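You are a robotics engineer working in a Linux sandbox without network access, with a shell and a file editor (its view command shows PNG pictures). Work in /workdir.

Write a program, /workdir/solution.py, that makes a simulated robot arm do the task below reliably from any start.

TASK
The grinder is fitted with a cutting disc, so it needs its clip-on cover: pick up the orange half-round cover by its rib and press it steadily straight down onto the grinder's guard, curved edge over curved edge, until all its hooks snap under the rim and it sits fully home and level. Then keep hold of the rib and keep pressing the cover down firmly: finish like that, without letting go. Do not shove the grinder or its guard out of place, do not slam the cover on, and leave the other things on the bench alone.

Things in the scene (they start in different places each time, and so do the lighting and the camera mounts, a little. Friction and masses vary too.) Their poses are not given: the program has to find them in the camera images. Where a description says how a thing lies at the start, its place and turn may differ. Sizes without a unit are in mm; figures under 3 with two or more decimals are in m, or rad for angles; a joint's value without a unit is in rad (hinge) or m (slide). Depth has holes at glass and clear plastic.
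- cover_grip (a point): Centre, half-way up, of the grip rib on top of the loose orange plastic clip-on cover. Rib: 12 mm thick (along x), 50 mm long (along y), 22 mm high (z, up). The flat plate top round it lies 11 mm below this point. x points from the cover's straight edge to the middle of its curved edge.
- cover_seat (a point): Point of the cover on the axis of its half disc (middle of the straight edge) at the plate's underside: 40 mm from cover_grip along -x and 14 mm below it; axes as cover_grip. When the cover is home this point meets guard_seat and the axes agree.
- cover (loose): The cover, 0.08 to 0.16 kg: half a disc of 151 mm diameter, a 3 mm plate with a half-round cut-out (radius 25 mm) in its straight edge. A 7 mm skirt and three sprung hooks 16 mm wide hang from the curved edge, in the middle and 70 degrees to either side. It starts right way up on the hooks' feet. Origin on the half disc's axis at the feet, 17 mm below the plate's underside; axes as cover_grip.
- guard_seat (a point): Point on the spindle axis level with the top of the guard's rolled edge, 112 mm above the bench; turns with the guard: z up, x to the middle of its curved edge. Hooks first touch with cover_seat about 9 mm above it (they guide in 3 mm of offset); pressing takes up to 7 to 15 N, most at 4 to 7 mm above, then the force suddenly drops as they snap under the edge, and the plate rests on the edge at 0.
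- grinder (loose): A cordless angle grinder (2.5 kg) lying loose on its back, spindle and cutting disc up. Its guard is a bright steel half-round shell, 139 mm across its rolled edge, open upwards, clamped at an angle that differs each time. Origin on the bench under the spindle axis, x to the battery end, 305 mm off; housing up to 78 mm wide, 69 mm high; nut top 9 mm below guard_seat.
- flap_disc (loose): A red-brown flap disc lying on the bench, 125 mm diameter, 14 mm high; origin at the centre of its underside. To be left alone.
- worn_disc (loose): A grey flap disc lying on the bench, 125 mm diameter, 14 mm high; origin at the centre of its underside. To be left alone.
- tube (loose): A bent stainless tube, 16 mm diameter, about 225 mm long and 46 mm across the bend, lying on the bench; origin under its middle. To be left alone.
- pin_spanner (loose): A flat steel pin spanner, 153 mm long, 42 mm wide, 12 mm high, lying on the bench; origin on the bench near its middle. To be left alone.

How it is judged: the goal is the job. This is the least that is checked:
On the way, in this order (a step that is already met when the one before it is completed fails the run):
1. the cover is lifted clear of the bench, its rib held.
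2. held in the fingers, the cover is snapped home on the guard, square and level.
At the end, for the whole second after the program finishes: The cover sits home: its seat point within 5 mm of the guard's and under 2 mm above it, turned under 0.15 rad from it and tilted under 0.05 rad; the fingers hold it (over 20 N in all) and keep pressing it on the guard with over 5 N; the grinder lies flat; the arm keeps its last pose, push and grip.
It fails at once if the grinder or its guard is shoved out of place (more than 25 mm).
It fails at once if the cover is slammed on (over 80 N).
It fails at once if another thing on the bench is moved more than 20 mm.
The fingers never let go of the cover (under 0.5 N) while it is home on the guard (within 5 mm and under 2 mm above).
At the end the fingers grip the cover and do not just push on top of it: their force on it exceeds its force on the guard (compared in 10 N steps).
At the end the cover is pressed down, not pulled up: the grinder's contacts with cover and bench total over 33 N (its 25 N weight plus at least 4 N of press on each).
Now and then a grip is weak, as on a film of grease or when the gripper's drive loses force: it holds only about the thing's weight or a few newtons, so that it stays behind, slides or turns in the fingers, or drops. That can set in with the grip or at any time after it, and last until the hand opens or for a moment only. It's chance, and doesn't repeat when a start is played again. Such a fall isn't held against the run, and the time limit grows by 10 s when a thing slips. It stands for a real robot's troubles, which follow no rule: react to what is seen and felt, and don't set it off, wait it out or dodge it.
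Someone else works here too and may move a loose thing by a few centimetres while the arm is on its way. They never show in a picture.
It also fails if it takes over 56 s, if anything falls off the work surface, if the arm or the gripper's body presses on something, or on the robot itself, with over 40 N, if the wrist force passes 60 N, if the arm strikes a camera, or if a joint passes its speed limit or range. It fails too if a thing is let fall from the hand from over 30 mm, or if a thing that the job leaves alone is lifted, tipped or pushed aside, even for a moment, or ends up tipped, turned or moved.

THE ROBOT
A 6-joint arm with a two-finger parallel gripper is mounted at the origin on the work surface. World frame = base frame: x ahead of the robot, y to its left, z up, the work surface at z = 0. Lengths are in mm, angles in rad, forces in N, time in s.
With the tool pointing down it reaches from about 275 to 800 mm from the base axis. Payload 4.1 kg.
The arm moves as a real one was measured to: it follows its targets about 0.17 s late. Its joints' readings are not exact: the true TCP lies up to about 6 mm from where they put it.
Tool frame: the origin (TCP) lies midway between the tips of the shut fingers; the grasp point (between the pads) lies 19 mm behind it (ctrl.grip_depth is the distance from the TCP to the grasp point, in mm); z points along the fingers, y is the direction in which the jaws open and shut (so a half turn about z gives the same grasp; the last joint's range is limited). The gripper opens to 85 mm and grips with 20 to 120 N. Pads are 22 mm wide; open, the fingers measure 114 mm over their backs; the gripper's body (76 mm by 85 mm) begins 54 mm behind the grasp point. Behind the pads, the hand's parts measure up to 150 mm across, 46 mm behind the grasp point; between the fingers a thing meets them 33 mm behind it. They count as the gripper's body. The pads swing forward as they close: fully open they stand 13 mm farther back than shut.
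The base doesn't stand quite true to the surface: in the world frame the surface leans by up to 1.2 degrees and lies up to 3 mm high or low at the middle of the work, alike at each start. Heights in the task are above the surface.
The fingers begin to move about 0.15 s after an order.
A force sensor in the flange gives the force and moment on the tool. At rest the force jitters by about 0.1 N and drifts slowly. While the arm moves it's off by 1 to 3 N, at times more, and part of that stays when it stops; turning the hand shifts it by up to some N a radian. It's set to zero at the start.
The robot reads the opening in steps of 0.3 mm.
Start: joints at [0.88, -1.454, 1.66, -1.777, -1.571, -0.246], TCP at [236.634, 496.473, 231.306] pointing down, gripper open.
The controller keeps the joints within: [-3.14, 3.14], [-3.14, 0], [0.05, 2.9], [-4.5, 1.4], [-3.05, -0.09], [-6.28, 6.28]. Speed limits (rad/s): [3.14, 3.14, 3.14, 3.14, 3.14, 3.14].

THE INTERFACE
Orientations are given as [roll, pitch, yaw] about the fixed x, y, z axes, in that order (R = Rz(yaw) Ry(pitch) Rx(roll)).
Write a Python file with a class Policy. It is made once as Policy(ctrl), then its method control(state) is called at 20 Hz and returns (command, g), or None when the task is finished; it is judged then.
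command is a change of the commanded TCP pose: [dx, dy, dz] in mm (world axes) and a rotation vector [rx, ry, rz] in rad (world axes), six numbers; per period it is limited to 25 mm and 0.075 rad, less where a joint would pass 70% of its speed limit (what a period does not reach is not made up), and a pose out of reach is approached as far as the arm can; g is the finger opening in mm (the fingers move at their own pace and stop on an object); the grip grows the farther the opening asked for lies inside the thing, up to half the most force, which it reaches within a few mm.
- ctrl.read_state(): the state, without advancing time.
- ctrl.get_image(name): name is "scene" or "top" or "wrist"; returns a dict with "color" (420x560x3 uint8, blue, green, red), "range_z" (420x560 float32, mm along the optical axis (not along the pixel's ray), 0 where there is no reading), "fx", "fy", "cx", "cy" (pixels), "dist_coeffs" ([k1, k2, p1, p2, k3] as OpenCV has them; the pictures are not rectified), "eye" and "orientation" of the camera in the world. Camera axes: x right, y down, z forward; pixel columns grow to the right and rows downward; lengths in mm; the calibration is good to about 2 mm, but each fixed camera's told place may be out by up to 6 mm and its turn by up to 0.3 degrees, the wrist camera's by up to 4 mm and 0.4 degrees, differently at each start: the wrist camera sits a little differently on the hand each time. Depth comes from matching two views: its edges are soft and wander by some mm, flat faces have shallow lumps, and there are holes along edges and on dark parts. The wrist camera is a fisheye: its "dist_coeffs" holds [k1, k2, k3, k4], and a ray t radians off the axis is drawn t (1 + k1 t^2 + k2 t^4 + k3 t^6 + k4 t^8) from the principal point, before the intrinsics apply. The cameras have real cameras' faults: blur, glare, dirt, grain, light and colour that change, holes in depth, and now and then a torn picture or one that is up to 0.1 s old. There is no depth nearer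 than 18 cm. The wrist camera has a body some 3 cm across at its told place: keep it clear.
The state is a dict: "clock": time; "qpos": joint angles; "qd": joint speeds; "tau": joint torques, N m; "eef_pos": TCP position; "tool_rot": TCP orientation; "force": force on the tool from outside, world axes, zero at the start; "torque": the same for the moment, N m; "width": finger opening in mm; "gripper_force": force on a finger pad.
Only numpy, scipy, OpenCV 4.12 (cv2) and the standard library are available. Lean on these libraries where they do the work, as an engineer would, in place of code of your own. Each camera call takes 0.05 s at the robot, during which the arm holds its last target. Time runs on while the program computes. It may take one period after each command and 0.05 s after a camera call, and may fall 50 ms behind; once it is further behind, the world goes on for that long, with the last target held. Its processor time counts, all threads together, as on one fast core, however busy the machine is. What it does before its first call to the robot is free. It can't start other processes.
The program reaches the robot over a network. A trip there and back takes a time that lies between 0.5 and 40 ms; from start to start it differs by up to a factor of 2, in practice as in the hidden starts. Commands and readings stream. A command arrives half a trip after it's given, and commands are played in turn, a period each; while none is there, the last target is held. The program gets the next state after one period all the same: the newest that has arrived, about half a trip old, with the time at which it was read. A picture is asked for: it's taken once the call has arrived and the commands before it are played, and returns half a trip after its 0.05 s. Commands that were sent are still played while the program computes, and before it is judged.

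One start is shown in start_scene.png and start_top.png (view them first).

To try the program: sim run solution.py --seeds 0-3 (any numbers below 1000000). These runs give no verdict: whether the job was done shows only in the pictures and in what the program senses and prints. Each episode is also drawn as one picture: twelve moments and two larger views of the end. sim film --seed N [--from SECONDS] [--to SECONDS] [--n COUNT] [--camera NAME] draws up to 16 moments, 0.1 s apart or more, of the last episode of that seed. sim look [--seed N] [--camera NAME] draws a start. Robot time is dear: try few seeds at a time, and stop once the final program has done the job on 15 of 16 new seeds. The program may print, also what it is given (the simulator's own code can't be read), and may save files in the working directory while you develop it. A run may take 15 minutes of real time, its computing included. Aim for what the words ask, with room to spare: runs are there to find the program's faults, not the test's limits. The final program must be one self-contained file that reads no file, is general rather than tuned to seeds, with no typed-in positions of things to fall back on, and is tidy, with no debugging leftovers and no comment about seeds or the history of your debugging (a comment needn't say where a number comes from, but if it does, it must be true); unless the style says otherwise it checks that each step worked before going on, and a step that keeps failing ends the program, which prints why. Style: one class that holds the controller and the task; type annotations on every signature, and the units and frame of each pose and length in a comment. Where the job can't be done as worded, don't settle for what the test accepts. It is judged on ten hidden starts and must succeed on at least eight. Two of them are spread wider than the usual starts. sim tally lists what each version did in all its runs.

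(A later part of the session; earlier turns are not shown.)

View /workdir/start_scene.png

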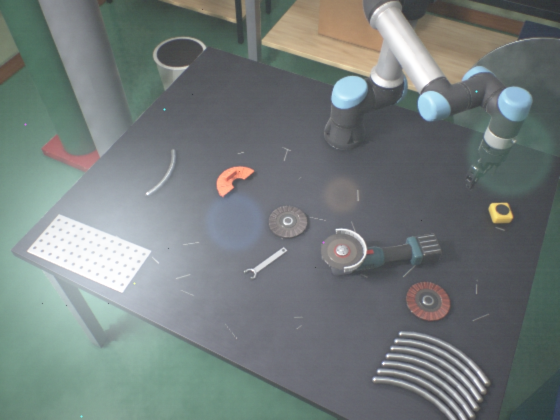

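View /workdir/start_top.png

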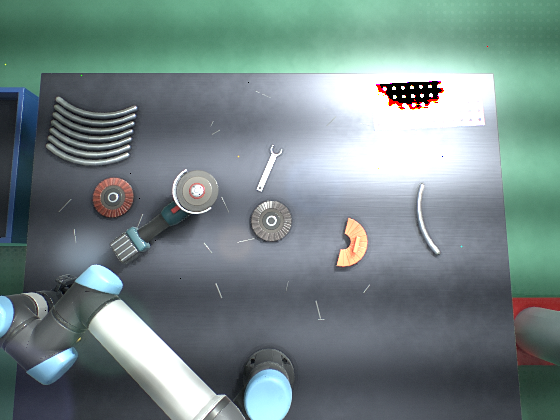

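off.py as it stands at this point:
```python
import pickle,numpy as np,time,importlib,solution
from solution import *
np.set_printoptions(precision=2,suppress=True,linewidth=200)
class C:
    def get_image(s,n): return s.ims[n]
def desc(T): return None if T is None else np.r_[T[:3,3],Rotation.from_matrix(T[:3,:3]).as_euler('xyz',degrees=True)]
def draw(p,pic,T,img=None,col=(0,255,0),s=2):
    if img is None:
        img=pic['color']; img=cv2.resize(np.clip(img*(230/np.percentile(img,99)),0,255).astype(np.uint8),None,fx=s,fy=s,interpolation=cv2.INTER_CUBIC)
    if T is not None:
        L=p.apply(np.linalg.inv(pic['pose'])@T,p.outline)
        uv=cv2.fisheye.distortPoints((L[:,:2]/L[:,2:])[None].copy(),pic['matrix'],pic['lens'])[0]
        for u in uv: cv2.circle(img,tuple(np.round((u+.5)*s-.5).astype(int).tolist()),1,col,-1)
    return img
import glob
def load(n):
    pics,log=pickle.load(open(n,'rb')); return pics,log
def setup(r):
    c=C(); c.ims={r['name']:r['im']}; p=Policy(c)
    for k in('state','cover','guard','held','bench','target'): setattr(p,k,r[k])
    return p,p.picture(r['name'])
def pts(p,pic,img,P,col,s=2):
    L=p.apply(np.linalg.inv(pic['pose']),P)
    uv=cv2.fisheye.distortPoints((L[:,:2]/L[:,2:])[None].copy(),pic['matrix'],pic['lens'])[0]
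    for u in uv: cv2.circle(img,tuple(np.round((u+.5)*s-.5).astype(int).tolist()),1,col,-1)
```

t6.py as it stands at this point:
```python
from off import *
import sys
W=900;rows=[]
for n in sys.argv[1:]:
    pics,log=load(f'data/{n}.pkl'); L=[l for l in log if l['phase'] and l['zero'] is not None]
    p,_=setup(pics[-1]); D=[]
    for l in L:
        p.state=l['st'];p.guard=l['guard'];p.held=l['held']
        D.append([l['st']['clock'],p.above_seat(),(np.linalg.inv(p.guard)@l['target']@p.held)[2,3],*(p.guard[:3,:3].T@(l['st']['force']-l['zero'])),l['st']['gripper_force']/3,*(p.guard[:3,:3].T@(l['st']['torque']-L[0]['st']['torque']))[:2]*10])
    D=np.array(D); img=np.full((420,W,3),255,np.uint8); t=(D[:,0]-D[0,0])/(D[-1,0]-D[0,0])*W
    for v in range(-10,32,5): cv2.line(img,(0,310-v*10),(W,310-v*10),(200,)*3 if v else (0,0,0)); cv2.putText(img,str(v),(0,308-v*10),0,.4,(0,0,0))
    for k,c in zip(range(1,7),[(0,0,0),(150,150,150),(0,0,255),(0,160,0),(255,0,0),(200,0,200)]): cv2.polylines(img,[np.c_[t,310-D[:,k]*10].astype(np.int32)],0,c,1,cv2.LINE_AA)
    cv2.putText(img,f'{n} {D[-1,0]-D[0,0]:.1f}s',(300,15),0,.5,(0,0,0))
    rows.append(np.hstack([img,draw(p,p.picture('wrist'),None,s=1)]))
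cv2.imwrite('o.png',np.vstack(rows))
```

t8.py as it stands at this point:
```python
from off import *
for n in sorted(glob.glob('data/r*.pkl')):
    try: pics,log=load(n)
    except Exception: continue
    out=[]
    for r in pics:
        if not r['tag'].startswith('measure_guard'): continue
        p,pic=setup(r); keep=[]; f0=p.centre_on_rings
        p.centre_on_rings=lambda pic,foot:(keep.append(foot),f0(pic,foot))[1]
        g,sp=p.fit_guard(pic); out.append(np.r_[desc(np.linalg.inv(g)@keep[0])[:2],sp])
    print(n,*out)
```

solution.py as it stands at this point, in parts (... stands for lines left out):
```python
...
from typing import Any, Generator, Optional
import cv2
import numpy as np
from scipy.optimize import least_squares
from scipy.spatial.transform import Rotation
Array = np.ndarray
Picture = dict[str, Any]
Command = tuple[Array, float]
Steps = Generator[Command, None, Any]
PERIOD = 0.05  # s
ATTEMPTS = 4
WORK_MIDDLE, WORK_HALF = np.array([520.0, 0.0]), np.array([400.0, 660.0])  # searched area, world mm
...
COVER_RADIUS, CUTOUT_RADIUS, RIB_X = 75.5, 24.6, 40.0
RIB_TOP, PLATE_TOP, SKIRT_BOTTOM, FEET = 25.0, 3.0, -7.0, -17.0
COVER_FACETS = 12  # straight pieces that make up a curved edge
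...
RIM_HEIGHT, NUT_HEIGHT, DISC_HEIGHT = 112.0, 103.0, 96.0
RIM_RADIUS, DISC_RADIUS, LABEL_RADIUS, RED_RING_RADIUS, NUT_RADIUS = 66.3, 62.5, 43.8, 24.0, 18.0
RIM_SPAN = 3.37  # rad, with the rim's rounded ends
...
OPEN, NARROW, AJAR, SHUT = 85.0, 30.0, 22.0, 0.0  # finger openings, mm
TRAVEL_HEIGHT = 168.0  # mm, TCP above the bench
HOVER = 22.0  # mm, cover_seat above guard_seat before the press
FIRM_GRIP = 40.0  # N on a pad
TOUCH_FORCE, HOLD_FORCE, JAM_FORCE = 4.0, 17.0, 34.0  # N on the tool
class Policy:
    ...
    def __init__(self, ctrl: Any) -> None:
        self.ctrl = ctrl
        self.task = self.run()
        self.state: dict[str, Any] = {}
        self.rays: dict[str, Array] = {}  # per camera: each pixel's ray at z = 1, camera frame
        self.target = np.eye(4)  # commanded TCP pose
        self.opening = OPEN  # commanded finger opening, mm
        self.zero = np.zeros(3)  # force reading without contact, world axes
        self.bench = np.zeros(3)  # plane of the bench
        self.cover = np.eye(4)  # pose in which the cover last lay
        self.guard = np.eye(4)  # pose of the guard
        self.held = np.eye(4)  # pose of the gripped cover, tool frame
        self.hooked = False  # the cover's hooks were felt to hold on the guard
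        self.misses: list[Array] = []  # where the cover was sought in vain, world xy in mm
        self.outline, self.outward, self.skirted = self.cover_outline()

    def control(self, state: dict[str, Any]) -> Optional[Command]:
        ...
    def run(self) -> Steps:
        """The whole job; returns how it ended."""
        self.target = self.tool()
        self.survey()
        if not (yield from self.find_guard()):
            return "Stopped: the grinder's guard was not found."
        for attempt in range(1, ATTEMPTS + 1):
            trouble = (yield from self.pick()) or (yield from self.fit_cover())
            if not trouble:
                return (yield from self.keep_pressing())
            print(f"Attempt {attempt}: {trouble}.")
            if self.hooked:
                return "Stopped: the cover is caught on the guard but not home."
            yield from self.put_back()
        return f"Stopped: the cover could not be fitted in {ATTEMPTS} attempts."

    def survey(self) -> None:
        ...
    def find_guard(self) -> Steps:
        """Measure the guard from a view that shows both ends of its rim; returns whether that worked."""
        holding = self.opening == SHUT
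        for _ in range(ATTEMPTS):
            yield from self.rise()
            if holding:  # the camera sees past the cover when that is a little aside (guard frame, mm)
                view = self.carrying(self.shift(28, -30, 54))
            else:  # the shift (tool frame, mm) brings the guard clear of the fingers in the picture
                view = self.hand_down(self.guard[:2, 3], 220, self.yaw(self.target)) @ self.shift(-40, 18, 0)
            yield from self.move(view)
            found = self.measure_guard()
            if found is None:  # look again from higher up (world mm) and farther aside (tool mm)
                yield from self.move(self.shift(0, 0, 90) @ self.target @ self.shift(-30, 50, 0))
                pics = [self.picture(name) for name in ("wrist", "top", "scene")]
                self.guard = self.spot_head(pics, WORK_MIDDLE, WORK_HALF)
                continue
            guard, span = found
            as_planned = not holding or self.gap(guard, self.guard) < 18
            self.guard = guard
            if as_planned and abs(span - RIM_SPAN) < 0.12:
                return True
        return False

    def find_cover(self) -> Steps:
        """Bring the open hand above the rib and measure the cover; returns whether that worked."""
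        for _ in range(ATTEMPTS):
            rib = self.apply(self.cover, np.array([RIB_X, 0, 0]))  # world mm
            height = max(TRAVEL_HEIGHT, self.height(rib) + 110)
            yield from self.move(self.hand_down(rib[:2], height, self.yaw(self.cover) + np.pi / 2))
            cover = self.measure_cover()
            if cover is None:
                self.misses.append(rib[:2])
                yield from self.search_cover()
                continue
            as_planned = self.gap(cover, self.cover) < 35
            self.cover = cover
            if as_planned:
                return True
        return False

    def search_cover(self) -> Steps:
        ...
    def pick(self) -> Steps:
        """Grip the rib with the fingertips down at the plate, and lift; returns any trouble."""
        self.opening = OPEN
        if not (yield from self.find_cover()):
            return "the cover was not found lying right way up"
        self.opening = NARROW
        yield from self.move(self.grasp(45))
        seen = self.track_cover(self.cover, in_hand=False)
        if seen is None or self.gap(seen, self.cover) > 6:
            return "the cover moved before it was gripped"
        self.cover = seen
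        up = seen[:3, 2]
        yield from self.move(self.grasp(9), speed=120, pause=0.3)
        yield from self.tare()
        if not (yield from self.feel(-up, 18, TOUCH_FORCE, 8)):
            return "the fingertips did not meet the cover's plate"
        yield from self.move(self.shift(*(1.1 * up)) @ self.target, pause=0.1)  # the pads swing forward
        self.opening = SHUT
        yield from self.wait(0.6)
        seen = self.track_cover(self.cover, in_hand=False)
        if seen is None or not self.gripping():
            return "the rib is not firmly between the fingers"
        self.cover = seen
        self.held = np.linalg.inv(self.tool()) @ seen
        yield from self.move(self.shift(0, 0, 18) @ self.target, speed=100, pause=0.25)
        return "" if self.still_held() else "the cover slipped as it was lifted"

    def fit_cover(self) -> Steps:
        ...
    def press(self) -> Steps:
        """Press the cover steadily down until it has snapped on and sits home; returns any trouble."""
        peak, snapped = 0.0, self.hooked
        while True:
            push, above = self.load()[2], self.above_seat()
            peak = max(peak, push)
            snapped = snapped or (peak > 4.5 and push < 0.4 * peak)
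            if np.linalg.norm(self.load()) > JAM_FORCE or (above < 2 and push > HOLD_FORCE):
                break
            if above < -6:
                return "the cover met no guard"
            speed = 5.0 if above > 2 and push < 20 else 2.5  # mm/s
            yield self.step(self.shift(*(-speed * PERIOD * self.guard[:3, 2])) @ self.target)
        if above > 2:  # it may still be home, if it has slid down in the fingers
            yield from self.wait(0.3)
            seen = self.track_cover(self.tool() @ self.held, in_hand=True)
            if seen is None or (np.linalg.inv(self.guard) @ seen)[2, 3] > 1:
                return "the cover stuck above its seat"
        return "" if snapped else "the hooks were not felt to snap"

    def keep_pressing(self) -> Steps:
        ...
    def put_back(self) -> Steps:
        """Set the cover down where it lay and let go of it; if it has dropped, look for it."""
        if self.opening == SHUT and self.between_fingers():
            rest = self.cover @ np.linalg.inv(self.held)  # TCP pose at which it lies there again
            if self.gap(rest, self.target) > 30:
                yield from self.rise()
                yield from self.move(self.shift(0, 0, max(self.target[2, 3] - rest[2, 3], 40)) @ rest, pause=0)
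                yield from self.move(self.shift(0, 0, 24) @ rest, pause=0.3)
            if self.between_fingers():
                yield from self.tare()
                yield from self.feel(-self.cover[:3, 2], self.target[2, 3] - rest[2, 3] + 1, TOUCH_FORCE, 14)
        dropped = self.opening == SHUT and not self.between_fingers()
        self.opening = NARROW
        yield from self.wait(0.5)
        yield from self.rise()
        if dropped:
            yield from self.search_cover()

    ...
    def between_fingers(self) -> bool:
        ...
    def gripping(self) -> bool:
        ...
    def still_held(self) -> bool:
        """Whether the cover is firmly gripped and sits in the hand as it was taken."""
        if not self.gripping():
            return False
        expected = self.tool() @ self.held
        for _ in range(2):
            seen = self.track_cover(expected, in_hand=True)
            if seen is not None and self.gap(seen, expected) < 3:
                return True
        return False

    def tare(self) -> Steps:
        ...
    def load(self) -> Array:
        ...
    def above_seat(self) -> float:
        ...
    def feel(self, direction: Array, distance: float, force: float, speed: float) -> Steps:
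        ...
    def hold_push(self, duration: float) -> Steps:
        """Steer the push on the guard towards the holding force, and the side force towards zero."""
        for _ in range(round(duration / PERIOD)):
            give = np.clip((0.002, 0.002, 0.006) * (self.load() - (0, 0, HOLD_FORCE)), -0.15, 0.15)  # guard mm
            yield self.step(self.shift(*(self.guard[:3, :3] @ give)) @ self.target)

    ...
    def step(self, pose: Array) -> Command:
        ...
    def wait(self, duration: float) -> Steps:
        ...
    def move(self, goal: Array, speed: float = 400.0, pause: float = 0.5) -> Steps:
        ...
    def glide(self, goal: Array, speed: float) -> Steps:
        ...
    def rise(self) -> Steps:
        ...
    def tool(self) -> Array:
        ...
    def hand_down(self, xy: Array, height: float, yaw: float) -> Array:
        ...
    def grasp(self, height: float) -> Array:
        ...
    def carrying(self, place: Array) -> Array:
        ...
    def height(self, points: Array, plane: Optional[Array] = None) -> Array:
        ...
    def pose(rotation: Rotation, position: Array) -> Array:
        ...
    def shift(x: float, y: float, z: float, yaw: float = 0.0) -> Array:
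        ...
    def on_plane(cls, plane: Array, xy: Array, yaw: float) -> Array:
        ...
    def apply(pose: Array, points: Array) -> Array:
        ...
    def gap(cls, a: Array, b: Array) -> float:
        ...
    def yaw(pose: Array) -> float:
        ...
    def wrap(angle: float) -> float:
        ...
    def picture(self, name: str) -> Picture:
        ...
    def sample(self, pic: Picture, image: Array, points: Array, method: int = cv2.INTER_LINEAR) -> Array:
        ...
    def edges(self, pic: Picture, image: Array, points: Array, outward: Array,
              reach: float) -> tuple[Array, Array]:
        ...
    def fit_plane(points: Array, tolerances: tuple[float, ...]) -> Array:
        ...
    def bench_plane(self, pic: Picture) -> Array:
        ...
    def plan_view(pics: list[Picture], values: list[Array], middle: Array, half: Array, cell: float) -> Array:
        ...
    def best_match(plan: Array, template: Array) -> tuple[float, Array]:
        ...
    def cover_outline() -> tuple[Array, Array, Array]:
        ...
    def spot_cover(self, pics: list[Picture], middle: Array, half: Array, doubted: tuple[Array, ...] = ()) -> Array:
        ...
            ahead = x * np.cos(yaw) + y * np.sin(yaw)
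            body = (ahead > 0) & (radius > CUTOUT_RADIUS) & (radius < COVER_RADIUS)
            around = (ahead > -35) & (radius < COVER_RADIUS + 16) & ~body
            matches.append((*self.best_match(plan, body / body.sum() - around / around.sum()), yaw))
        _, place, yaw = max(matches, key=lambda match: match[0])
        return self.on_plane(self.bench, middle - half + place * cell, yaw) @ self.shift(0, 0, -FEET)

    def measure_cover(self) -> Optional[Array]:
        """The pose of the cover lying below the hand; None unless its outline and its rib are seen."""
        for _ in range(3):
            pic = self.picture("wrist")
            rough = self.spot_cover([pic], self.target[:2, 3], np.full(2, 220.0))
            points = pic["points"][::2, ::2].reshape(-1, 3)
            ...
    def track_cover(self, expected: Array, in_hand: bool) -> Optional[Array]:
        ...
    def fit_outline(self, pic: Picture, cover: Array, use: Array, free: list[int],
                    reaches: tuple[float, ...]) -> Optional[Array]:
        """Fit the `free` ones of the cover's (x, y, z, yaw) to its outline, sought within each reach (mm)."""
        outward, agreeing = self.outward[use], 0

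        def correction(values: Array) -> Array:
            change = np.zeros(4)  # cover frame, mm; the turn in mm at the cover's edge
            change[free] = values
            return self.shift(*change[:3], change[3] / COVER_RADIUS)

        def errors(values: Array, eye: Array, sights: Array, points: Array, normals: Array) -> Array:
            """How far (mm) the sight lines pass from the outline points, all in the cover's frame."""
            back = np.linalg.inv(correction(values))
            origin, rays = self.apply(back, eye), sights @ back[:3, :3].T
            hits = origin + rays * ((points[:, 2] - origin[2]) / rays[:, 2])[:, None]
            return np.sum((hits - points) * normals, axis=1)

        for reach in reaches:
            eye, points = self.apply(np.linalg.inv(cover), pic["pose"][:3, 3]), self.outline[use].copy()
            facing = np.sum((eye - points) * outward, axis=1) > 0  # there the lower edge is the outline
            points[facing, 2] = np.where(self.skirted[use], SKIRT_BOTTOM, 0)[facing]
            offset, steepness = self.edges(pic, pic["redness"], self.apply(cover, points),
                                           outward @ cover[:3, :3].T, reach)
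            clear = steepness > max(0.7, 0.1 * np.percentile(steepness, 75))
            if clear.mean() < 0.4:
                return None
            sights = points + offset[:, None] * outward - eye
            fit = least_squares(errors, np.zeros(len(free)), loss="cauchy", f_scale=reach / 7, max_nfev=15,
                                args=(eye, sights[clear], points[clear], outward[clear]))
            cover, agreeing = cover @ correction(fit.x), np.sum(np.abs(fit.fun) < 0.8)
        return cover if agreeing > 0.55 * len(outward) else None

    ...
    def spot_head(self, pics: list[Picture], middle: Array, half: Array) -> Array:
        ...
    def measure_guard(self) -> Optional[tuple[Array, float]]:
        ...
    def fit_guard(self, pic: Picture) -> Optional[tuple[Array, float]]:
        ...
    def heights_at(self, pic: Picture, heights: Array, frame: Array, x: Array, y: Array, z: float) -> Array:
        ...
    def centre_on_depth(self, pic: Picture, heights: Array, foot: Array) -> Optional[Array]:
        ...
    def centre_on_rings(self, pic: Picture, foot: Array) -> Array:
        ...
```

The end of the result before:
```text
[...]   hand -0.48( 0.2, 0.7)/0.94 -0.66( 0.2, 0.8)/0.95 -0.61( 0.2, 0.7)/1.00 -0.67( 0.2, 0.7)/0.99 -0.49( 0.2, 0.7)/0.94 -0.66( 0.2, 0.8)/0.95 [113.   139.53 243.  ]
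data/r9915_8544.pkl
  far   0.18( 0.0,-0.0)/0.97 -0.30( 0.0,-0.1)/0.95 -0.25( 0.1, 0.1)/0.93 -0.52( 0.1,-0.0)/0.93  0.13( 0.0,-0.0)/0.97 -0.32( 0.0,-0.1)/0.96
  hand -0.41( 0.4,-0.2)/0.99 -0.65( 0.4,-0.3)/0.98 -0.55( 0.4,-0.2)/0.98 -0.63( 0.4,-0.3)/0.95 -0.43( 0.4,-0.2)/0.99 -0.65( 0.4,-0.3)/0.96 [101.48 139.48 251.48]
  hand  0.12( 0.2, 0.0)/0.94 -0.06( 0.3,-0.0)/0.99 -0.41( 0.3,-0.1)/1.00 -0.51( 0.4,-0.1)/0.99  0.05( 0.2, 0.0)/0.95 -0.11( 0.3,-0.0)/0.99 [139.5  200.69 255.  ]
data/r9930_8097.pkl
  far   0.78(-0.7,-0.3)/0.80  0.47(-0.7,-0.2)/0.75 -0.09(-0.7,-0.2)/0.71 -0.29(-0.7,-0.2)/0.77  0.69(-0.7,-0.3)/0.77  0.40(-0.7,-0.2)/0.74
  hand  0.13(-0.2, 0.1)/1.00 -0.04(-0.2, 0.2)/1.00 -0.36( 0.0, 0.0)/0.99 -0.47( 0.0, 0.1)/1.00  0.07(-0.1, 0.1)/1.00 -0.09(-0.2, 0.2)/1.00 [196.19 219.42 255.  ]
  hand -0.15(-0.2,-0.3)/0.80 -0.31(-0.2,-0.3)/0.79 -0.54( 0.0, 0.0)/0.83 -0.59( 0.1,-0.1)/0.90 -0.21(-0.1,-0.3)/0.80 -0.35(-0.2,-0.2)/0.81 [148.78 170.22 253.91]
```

```bash
cd /workdir; python3 - <<'E'
s=open('solution.py').read()
def rep(a,b):
    global s
    assert a in s,a
    s=s.replace(a,b)
rep('''        """Fit the `free` ones of the cover's (x, y, z, yaw) to its outline, sought within each reach (mm)."""
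        outward, agreeing = self.outward[use], 0
''','''        """Fit the `free` ones of the cover's (x, y, z, yaw) to its outline, sought within each reach (mm).

        Exposure swells or shrinks the outline, so that is fitted too, as the last value. Red is
        weighted low because it is the first colour to saturate.
        """
        orange = cv2.transform(np.float32(pic["color"]), np.array([[-1.0, 0.7, 0.3]]))
        outward, agreeing = self.outward[use], 0
''')
rep("change[free] = values\n","change[free] = values[:-1]\n")
rep("return np.sum((hits - points) * normals, axis=1)","return np.r_[np.sum((hits - points) * normals, axis=1) - values[-1], 0.3 * values[-1]]")
rep('''self.edges(pic, pic["redness"], self.apply(cover, points),
                                           outward @ cover[:3, :3].T, reach)''','''self.edges(pic, orange, self.apply(cover, points), outward @ cover[:3, :3].T, reach)''')
rep("max(0.7, 0.1 *","max(0.4, 0.1 *")
rep("np.zeros(len(free)), loss","np.zeros(len(free) + 1), loss")
open('solution.py','w').write(s)
E
cat > t11.py <<'E'
import off
from off import *
src=open('solution.py').read().replace("        return cover if agreeing","        self.q=(agreeing/len(outward),fit.x[-1])\n        return cover if agreeing")
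for w in (.3,1.0):
  ns={}; exec(src.replace("[-1.0, 0.7, 0.3]",f"[-1.0,{1-w},{w}]"),ns); off.Policy=ns['Policy']; print('w',w)
  for n in sorted(glob.glob('data/r*.pkl')):
    try: pics,log=load(n)
    except Exception: continue
    r=[r for r in pics if r['tag'].startswith('measure_cover')][0]; p,pic=setup(r); T=p.measure_cover(); s=f'{n[5:14]} far {np.array(p.q)} {T is not None}'
    TT=[r for r in pics if r['tag'].startswith('track_cover')]
    if TT:
        p,pic=setup(TT[1]); U=p.track_cover(p.cover,False); held=np.linalg.inv(p.tool())@U; s+=f' grip{desc(held)[[0,1,5]]}{np.array(p.q)}'
        for r in TT[2:]:
            p,pic=setup(r); E=p.tool()@held; U=p.track_cover(E,True); s+=f' |{desc(np.linalg.inv(E)@U)[1:3]} {p.q[0]:.2f}'
    print(s)
E
python3 t11.py
```

```text
w 0.3
r5889_856 far [ 1.01 -0.05] True grip[ -0.02 -40.05  89.51][ 1.01 -0.29] |[ 0.07 -0.75] 1.01 |[0.04 0.05] 1.01 |[0.03 0.19] 1.01
r6225_951 far [ 1.01 -0.21] True grip[  0.33 -41.76  89.76][ 1.01 -0.45] |[0.09 0.25] 1.01 |[0.4  1.83] 1.01 |[0.19 1.86] 1.01
r6333_820 far [1.01 0.23] True grip[ -0.01 -39.29  89.75][ 1.01 -0.45] |[-0.1  -0.47] 1.01 |[-0.61 -1.55] 1.01 |[-0.22 -0.92] 0.99
r6931_870 far [1.01 0.51] True
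r7211_696 far [ 1.01 -0.05] True grip[ -0.17 -38.05  89.76][ 1.01 -0.29] |[-0.09 -0.37] 1.01 |[0.54 1.78] 1.01 |[0.39 1.61] 1.01
r7266_944 far [ 0.98 -0.18] True grip[ -0.02 -37.65  89.87][ 1.01 -0.68] |[-0.14 -1.5 ] 1.01 |[-0.01 -0.38] 1.01 |[ 0.2 -0.1] 1.01
r7373_121 far [1.   0.01] True grip[  0.18 -38.41  89.96][ 1.01 -0.14] |[ 0.11 -0.17] 1.01 |[0.16 0.74] 1.01 |[0.05 0.4 ] 1.01
r7955_845 far [1.01 0.24] True grip[ -0.19 -37.85  89.67][ 1.01 -0.24] |[-0.29 -1.55] 1.01 |[-0.3 -1. ] 1.01 |[-0.17 -1.01] 1.01
r8676_953 far [1.01 0.06] True grip[  0.22 -39.    89.73][ 1.01 -0.3 ] |[ 0.11 -0.43] 1.01 |[-0.22 -0.51] 1.01 |[-0.05 -0.45] 1.01
r9416_359 far [ 1.01 -0.16] True grip[  0.17 -40.31  89.7 ][ 1.01 -0.66] |[-0.27 -0.4 ] 1.01 |[ 0.   -0.65] 1.01 |[ 0.02 -0.76] 1.00
r9915_854 far [ 1. -0.] True grip[ -0.18 -41.51  89.59][ 1.01 -0.41] |[ 0.07 -0.07] 1.01 |[0.29 0.9 ] 1.01 |[ 0.01 -0.57] 1.01
r9930_809 far [0.91 0.42] True grip[ -0.47 -37.87  89.92][ 1.01 -0.06] |[0.14 0.32] 1.01 |[-0.25  0.09] 0.99 |[-0.21  0.17] 0.99
w 1.0
r5889_856 far [ 1.01 -0.01] True grip[ -0.02 -40.05  89.5 ][ 1.01 -0.27] |[ 0.06 -0.77] 1.01 |[0.05 0.09] 1.00 |[0.04 0.22] 0.98
r6225_951 far [ 1.01 -0.05] True grip[  0.32 -41.78  89.78][ 1.01 -0.35] |[0.08 0.31] 1.01 |[0.48 2.02] 1.01 |[0.32 1.88] 1.01
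r6333_820 far [0.98 0.51] True grip[  0.05 -39.32  89.8 ][ 1.01 -0.28] |[-0.12 -0.52] 1.01 |[-0.63 -1.56] 1.01 |[-0.19 -0.66] 0.96
r6931_870 far [1.01 0.84] True
r7211_696 far [1.01 0.14] True grip[ -0.16 -38.07  89.82][ 1.01 -0.2 ] |[-0.07 -0.28] 1.01 |[0.51 1.56] 1.01 |[0.44 1.42] 1.01
r7266_944 far [ 0.98 -0.07] True grip[ -0.01 -37.69  89.86][ 1.01 -0.63] |[-0.12 -1.36] 1.01 |[0.21 0.27] 0.98 |[0.4  0.57] 0.99
r7373_121 far [0.99 0.12] True grip[  0.17 -38.42  89.96][ 1.01 -0.1 ] |[ 0.12 -0.17] 1.01 |[0.15 0.67] 1.01 |[0.05 0.37] 1.00
r7955_845 far [1.   0.45] True grip[ -0.16 -37.89  89.7 ][ 1.01 -0.12] |[-0.29 -1.55] 1.01 |[-0.36 -1.13] 1.01 |[-0.17 -0.97] 1.01
r8676_953 far [1.01 0.1 ] True grip[  0.22 -39.    89.73][ 1.01 -0.29] |[ 0.1  -0.46] 1.01 |[-0.21 -0.4 ] 1.01 |[-0.05 -0.33] 1.01
r9416_359 far [ 1.01 -0.11] True grip[  0.14 -40.27  89.67][ 1.01 -0.62] |[-0.25 -0.38] 1.01 |[-0.12 -1.15] 1.01 |[-0.06 -1.13] 0.99
r9915_854 far [1.   0.13] True grip[ -0.19 -41.54  89.6 ][ 1.01 -0.37] |[ 0.08 -0.05] 1.01 |[0.25 0.55] 0.99 |[ 0.03 -0.63] 1.00
r9930_809 far [0.93 0.69] True grip[ -0.43 -37.94  89.98][1.01 0.11] |[0.11 0.18] 1.01 |[-0.27  0.24] 1.01 |[-0.36  0.21] 0.90
```

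```bash
cd /workdir; python3 - <<'E'
s=open('solution.py').read()
def rep(a,b):
    global s
    assert a in s,a
    s=s.replace(a,b)
i=s.index("        if above > 2:  # it may"); j=s.index('        return "" if snapped')
s=s[:i]+'''        if above > 4:  # a cover that has slid a little in the fingers is home that much sooner
            return "the cover stuck above its seat"
'''+s[j:]
rep("self.gap(seen, expected) < 3:","self.gap(seen, expected) < 3.5:")
rep("np.sum(np.abs(fit.fun) < 0.8)","np.sum(np.abs(fit.fun[:-1]) < 0.8)")
rep("(0.002, 0.002, 0.006)","(0.004, 0.004, 0.006)")
open('solution.py','w').write(s)
E
cat > fA.txt <<'E'
_P2=Policy
class Policy(_P2):
    n=0;t0=None
    def fit_cover(s):
        if s.t0 is None: s.t0=s.state['clock']
        return (yield from super().fit_cover())
    def control(s,st):
        r=super().control(st)
        if r is not None and s.t0 is not None and DELAY<st['clock']-s.t0<DELAY+.35: return r[0],18.
        return r
E
cat > fB.txt <<'E'
_P2=Policy
class Policy(_P2):
    k=0;weak=False;bias=True
    def measure_guard(s):
        r=super().measure_guard(); s.k+=1
        if r and s.k==1: return r[0]@s.shift(*OFF),r[1]
        return r
    def find_guard(s):
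        r=yield from super().find_guard()
        if s.opening==SHUT and s.bias: s.bias=False; s.guard=s.guard@s.shift(*BIAS)
        return r
    def keep_pressing(s):
        s.weak=True
        return (yield from super().keep_pressing())
    def gripping(s):
        if s.weak: s.weak=False; return False
        return super().gripping()
E
cat > fC.txt <<'E'
_P2=Policy
class Policy(_P2):
    k=0
    def still_held(s):
        s.k+=1
        return super().still_held() and s.k!=3
E
f(){ grep -v -E "drawn|^[0-9]+ run|printed"; }
(cat solution.py wrap.txt fA.txt; echo DELAY=1.6) > dA.py; sim run dA.py --seeds 11 | f
(cat solution.py wrap.txt fA.txt; echo DELAY=3.0) > dA.py; sim run dA.py --seeds 12 | f
(cat solution.py wrap.txt fB.txt; echo "OFF=(30,20,0,.2);BIAS=(-7,2,0)") > dB.py; sim run dB.py --seeds 13 | f
(cat solution.py wrap.txt fB.txt; echo "OFF=(-30,-25,0,-.2);BIAS=(20,5,0)") > dB.py; sim run dB.py --seeds 14 | f
cat solution.py wrap.txt fC.txt > dC.py; sim run dC.py --seeds 15 | f
```

```text
seed 11: stopped at 14.88 s: the arm or the gripper's body pressed on something with over 40 N (14.88 s, 0.17 s of it while the program computed)
  peaks (forces smoothed over 0.04 s; joint_speed as a share of its limit): {'wrist_N': 93.2, 'joint_speed': 0.7}
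    [2.9] guard ([468.4, 34.5, 114.2, -0.3, 0.4, 43.6], 3.35, 1.0)
    [6.0] cover [430.3, -316.7, 21.1, 0.3, 0.3, 100.1]
    [7.2] track [-0.5, -0.0, 0.0, -0.0, 0.0, 0.1] 0 fz 1.0
    [10.4] track [1.9, 0.2, 0.0, -0.0, 0.0, 0.0] 28 fz 2.5
    Attempt 1: the rib is not firmly between the fingers.
seed 12: ran (56.39 s, 2.07 s of it while the program computed)
  peaks (forces smoothed over 0.04 s; joint_speed as a share of its limit): {'wrist_N': 8.07, 'joint_speed': 0.58}
    [3.9] guard ([620.6, -182.3, 118.4, 0.2, -0.6, -169.0], 3.29, 0.9)
    [6.8] cover [533.5, 333.0, 23.3, -0.1, 0.1, -134.6]
    [8.0] track [0.6, 0.4, 0.0, 0.0, 0.0, 0.1] 0 fz 0.5
    [11.6] track [0.7, 0.1, 0.0, -0.0, 0.0, 0.0] 60 fz 2.1
    [12.2] track [0.0, -0.2, -0.5, -0.0, 0.0, -0.0] 60 fz -2.5
    [15.4] guard ([619.0, -187.0, 118.7, 0.3, -0.1, -167.1], 3.37, 0.2)
    [15.4] track [0.0, -1.4, -41.8, 0.0, 0.0, 0.0] 60 fz -2.5
    [15.4] track None 60 fz -2.5
    Attempt 1: the cover slipped while it was carried.
    [24.0] cover None
    [28.8] cover None
    [34.3] cover None
    [39.8] cover None
    Attempt 2: the cover was not found lying right way up.
    [45.0] cover None
    [48.7] cover None
    [54.2] cover None
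    saved r8177_174
seed 13: ran (34.04 s, 0.17 s of it while the program computed)
  peaks (forces smoothed over 0.04 s; joint_speed as a share of its limit): {'wrist_N': 33.7, 'joint_speed': 0.59}; upsets: ['cover was moved 32 mm at 1.6 s']
    [4.6] guard ([551.2, -421.9, 120.5, 0.1, 0.3, 89.3], 3.34, 0.7)
    [8.0] cover [516.3, 271.3, 23.5, 0.1, -0.0, -16.9]
    [9.2] track [-0.2, -0.4, 0.0, 0.0, 0.0, -0.1] 0 fz 0.2
    [13.0] track [3.1, 0.3, 0.0, 0.0, 0.0, -0.1] 60 fz 1.4
    [13.6] track [0.0, -0.1, -0.4, -0.0, 0.0, 0.0] 60 fz -1.2
    [17.4] guard ([545.2, -418.6, 120.3, 0.5, 0.3, 88.8], 3.38, 0.4)
    [18.4] guard ([545.9, -418.2, 120.3, 0.5, 0.3, 88.9], 3.39, 0.2)
    [18.4] track [0.0, -0.0, 0.2, -0.0, 0.0, -0.0] 60 fz -1.6
    [19.6] track [0.0, 0.0, -0.4, -0.0, 0.0, 0.0] 60 fz -1.0
    [21.6] pressed the cover stuck above its seat 12.53 [ 2.4  5.1 33.9]
    Backed off: the cover stuck above its seat.
    [24.1] guard ([546.0, -418.1, 120.3, 0.4, 0.3, 88.5], 3.39, 0.2)
    [24.1] track [0.0, 0.2, 0.7, -0.0, 0.0, 0.0] 60 fz -0.9
    [25.3] track [0.0, 0.0, -0.3, -0.0, 0.0, -0.0] 60 fz 0.3
    [29.2] pressed  0.57 [ 5.7  7.8 17.5]
    The grip went weak: renewing it with the fingertips still pressing on the plate.
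    Done: the cover is home, gripped and pressed down with 17 N.
    [32.7] end 0.47 [ 0.6  0.3 16.8] grip 64 held [0.1, -37.3, 0.1]
    saved r9660_9229
seed 14: ran (36.0 s, 0.26 s of it while the program computed)
  peaks (forces smoothed over 0.04 s; joint_speed as a share of its limit): {'wrist_N': 21.08, 'joint_speed': 0.25}
    [3.9] guard ([500.8, -224.1, 116.4, -0.2, 0.5, 15.4], 3.37, 0.6)
    [6.4] cover [518.5, 214.4, 20.4, -0.0, 0.4, 17.3]
    [7.6] track [0.7, -0.0, 0.0, 0.0, 0.0, 0.3] 0 fz -0.5
    [11.0] track [2.5, -0.0, 0.0, 0.0, 0.0, 0.3] 60 fz 0.9
    [11.6] track [0.0, -0.1, 0.3, 0.0, 0.0, 0.0] 60 fz -1.6
    [14.9] guard ([501.4, -223.2, 116.7, -0.2, 0.6, 21.5], 1.08, 0.1)
    [16.0] guard ([501.4, -222.7, 116.8, -0.3, 0.5, 15.1], 3.36, 0.2)
    [16.0] track [0.0, 0.3, 1.5, 0.0, 0.0, -0.0] 60 fz -2.1
    [17.1] track [0.0, 0.3, 1.0, 0.0, 0.0, -0.0] 60 fz -1.2
    [21.1] pressed the hooks were not felt to snap 0.0 [-7.4  7.1 18.3]
    Backed off: the hooks were not felt to snap.
    [25.1] guard ([501.3, -223.0, 116.9, -0.2, 0.5, 15.4], 3.36, 0.4)
    [26.1] guard ([501.4, -222.9, 116.7, -0.2, 0.6, 15.0], 3.38, 0.2)
    [26.1] track [0.0, 0.0, 0.6, -0.0, 0.0, -0.0] 60 fz -0.8
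    [27.3] track [0.0, 0.4, 1.0, -0.0, 0.0, -0.0] 60 fz -0.8
    [31.1] pressed  0.12 [-7.   7.  17.7]
    The grip went weak: renewing it with the fingertips still pressing on the plate.
    Done: the cover is home, gripped and pressed down with 17 N.
    [34.6] end -0.09 [-0.2  0.8 16.5] grip 64 held [0.0, -38.0, 3.4]
    saved r9337_9471
seed 15: ran (39.39 s, 0.17 s of it while the program computed)
  peaks (forces smoothed over 0.04 s; joint_speed as a share of its limit): {'wrist_N': 27.39, 'joint_speed': 0.36}
    [3.0] guard ([674.0, 154.2, 115.7, 0.3, -0.6, -167.2], 3.32, 0.9)
    [5.8] cover [481.8, -261.4, 22.8, -0.2, -0.4, -136.7]
    [7.0] track [0.1, 0.6, 0.0, 0.0, 0.0, -0.0] 0 fz 1.5
    [10.4] track [-2.7, 0.6, 0.0, 0.0, 0.0, -0.0] 60 fz 2.0
    [11.1] track [-0.0, 0.1, 0.5, 0.0, 0.0, 0.0] 60 fz -1.3
    [14.2] guard ([679.5, 152.2, 116.3, -0.2, 0.1, -167.3], 3.38, 0.2)
    [14.2] track [0.0, 0.4, 1.0, -0.0, 0.0, 0.0] 60 fz -1.9
    [15.5] track [-0.0, 0.2, -0.3, -0.0, 0.0, 0.0] 60 fz -1.2
    Attempt 1: the cover slipped above the guard.
    [22.7] cover [483.8, -259.3, 22.7, -0.2, -0.5, -136.8]
    [23.8] track [0.2, 0.8, -0.0, 0.0, 0.0, -0.1] 0 fz 1.0
    [27.3] track [-2.8, 0.6, 0.0, -0.0, 0.0, -0.1] 60 fz 2.5
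    [27.9] track [-0.0, 0.2, 0.5, -0.0, 0.0, 0.0] 60 fz -0.8
    [31.0] guard ([679.4, 152.2, 116.3, -0.2, 0.1, -167.0], 3.36, 0.1)
    [31.0] track [0.0, 0.4, 1.4, 0.0, 0.0, 0.0] 60 fz -0.4
    [32.2] track [0.0, 0.1, -0.3, 0.0, 0.0, -0.0] 60 fz -0.4
    [36.5] pressed  0.26 [ 9.2 -0.5 17.2]
    Done: the cover is home, gripped and pressed down with 16 N.
    [38.0] end 0.32 [ 2.5 -0.  16.1] grip 62 held [0.4, -42.7, 2.2]
    saved r6971_9909
```

```bash
cd /workdir; sim film --seed 12 --from 14.8 --to 30 --camera wrist --n 16
```

```text
picture: /workdir/pics/part_1_12.png
```

View /workdir/pics/part_1_12.png

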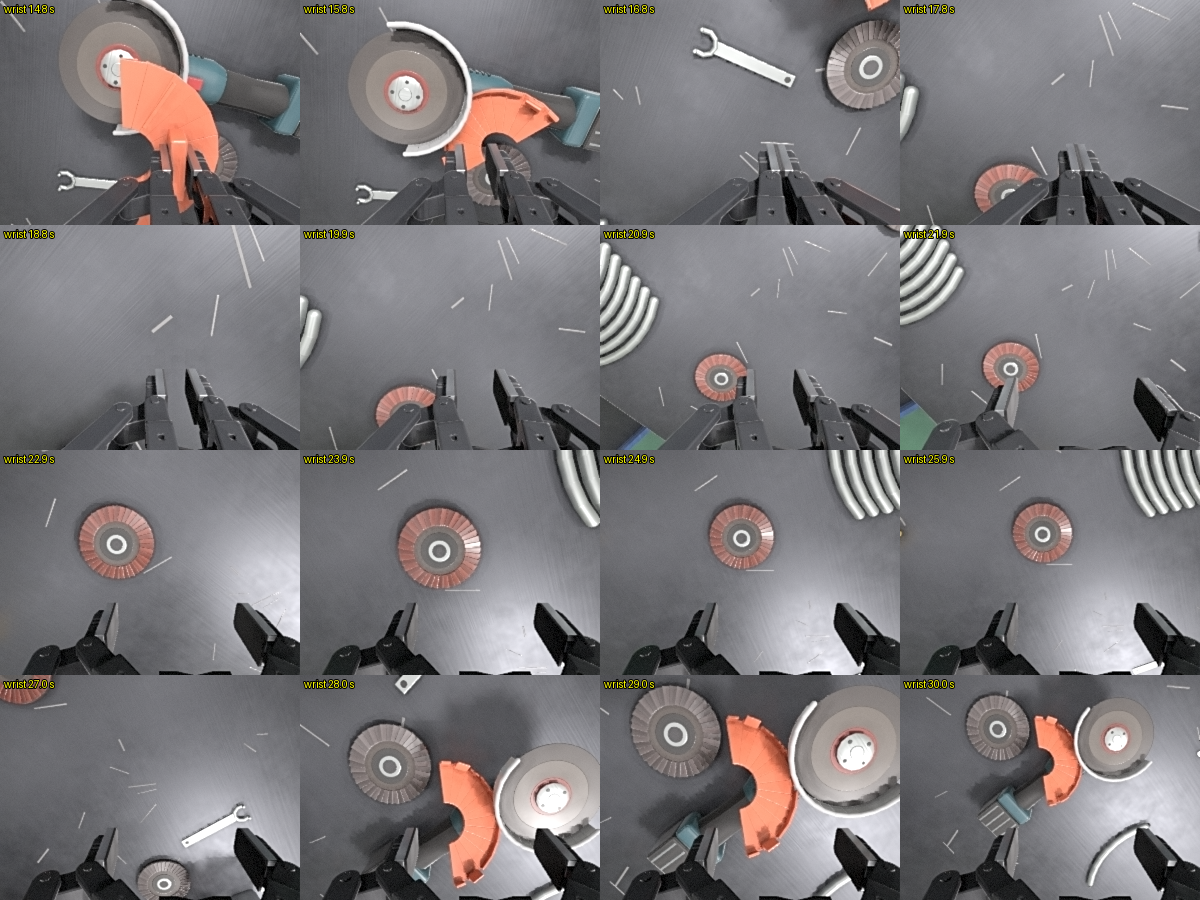

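```bash
cd /workdir; python3 - <<'E'
s=open('solution.py').read()
def rep(a,b):
    global s
    assert a in s,a
    s=s.replace(a,b)
rep('''            trouble = (yield from self.pick()) or''','''            if not (yield from self.find_cover()):
                return "Stopped: the cover was not found lying right way up."
            trouble = (yield from self.pick()) or''')
rep('''        self.opening = OPEN
        if not (yield from self.find_cover()):
            return "the cover was not found lying right way up"
        self.opening = NARROW
''','''        self.opening = NARROW
''')
rep('''measure the cover; returns whether that worked."""
''','''measure the cover; returns whether that worked."""
        self.opening = OPEN
''')
rep('''        if seen is None or not self.gripping():
            return "the rib is not firmly between the fingers"
        self.cover = seen
        self.held = np.linalg.inv(self.tool()) @ seen
''','''        self.cover = self.cover if seen is None else seen
        self.held = np.linalg.inv(self.tool()) @ self.cover
        if seen is None or not self.gripping():
            return "the rib is not firmly between the fingers"
''')
rep("abs(span - RIM_SPAN) < 0.12:","abs(span - RIM_SPAN) < (0.12 if holding else 0.3):")
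open('solution.py','w').write(s)
E
python3 t6.py r9660_9229 r9337_9471
```

View /workdir/o.png

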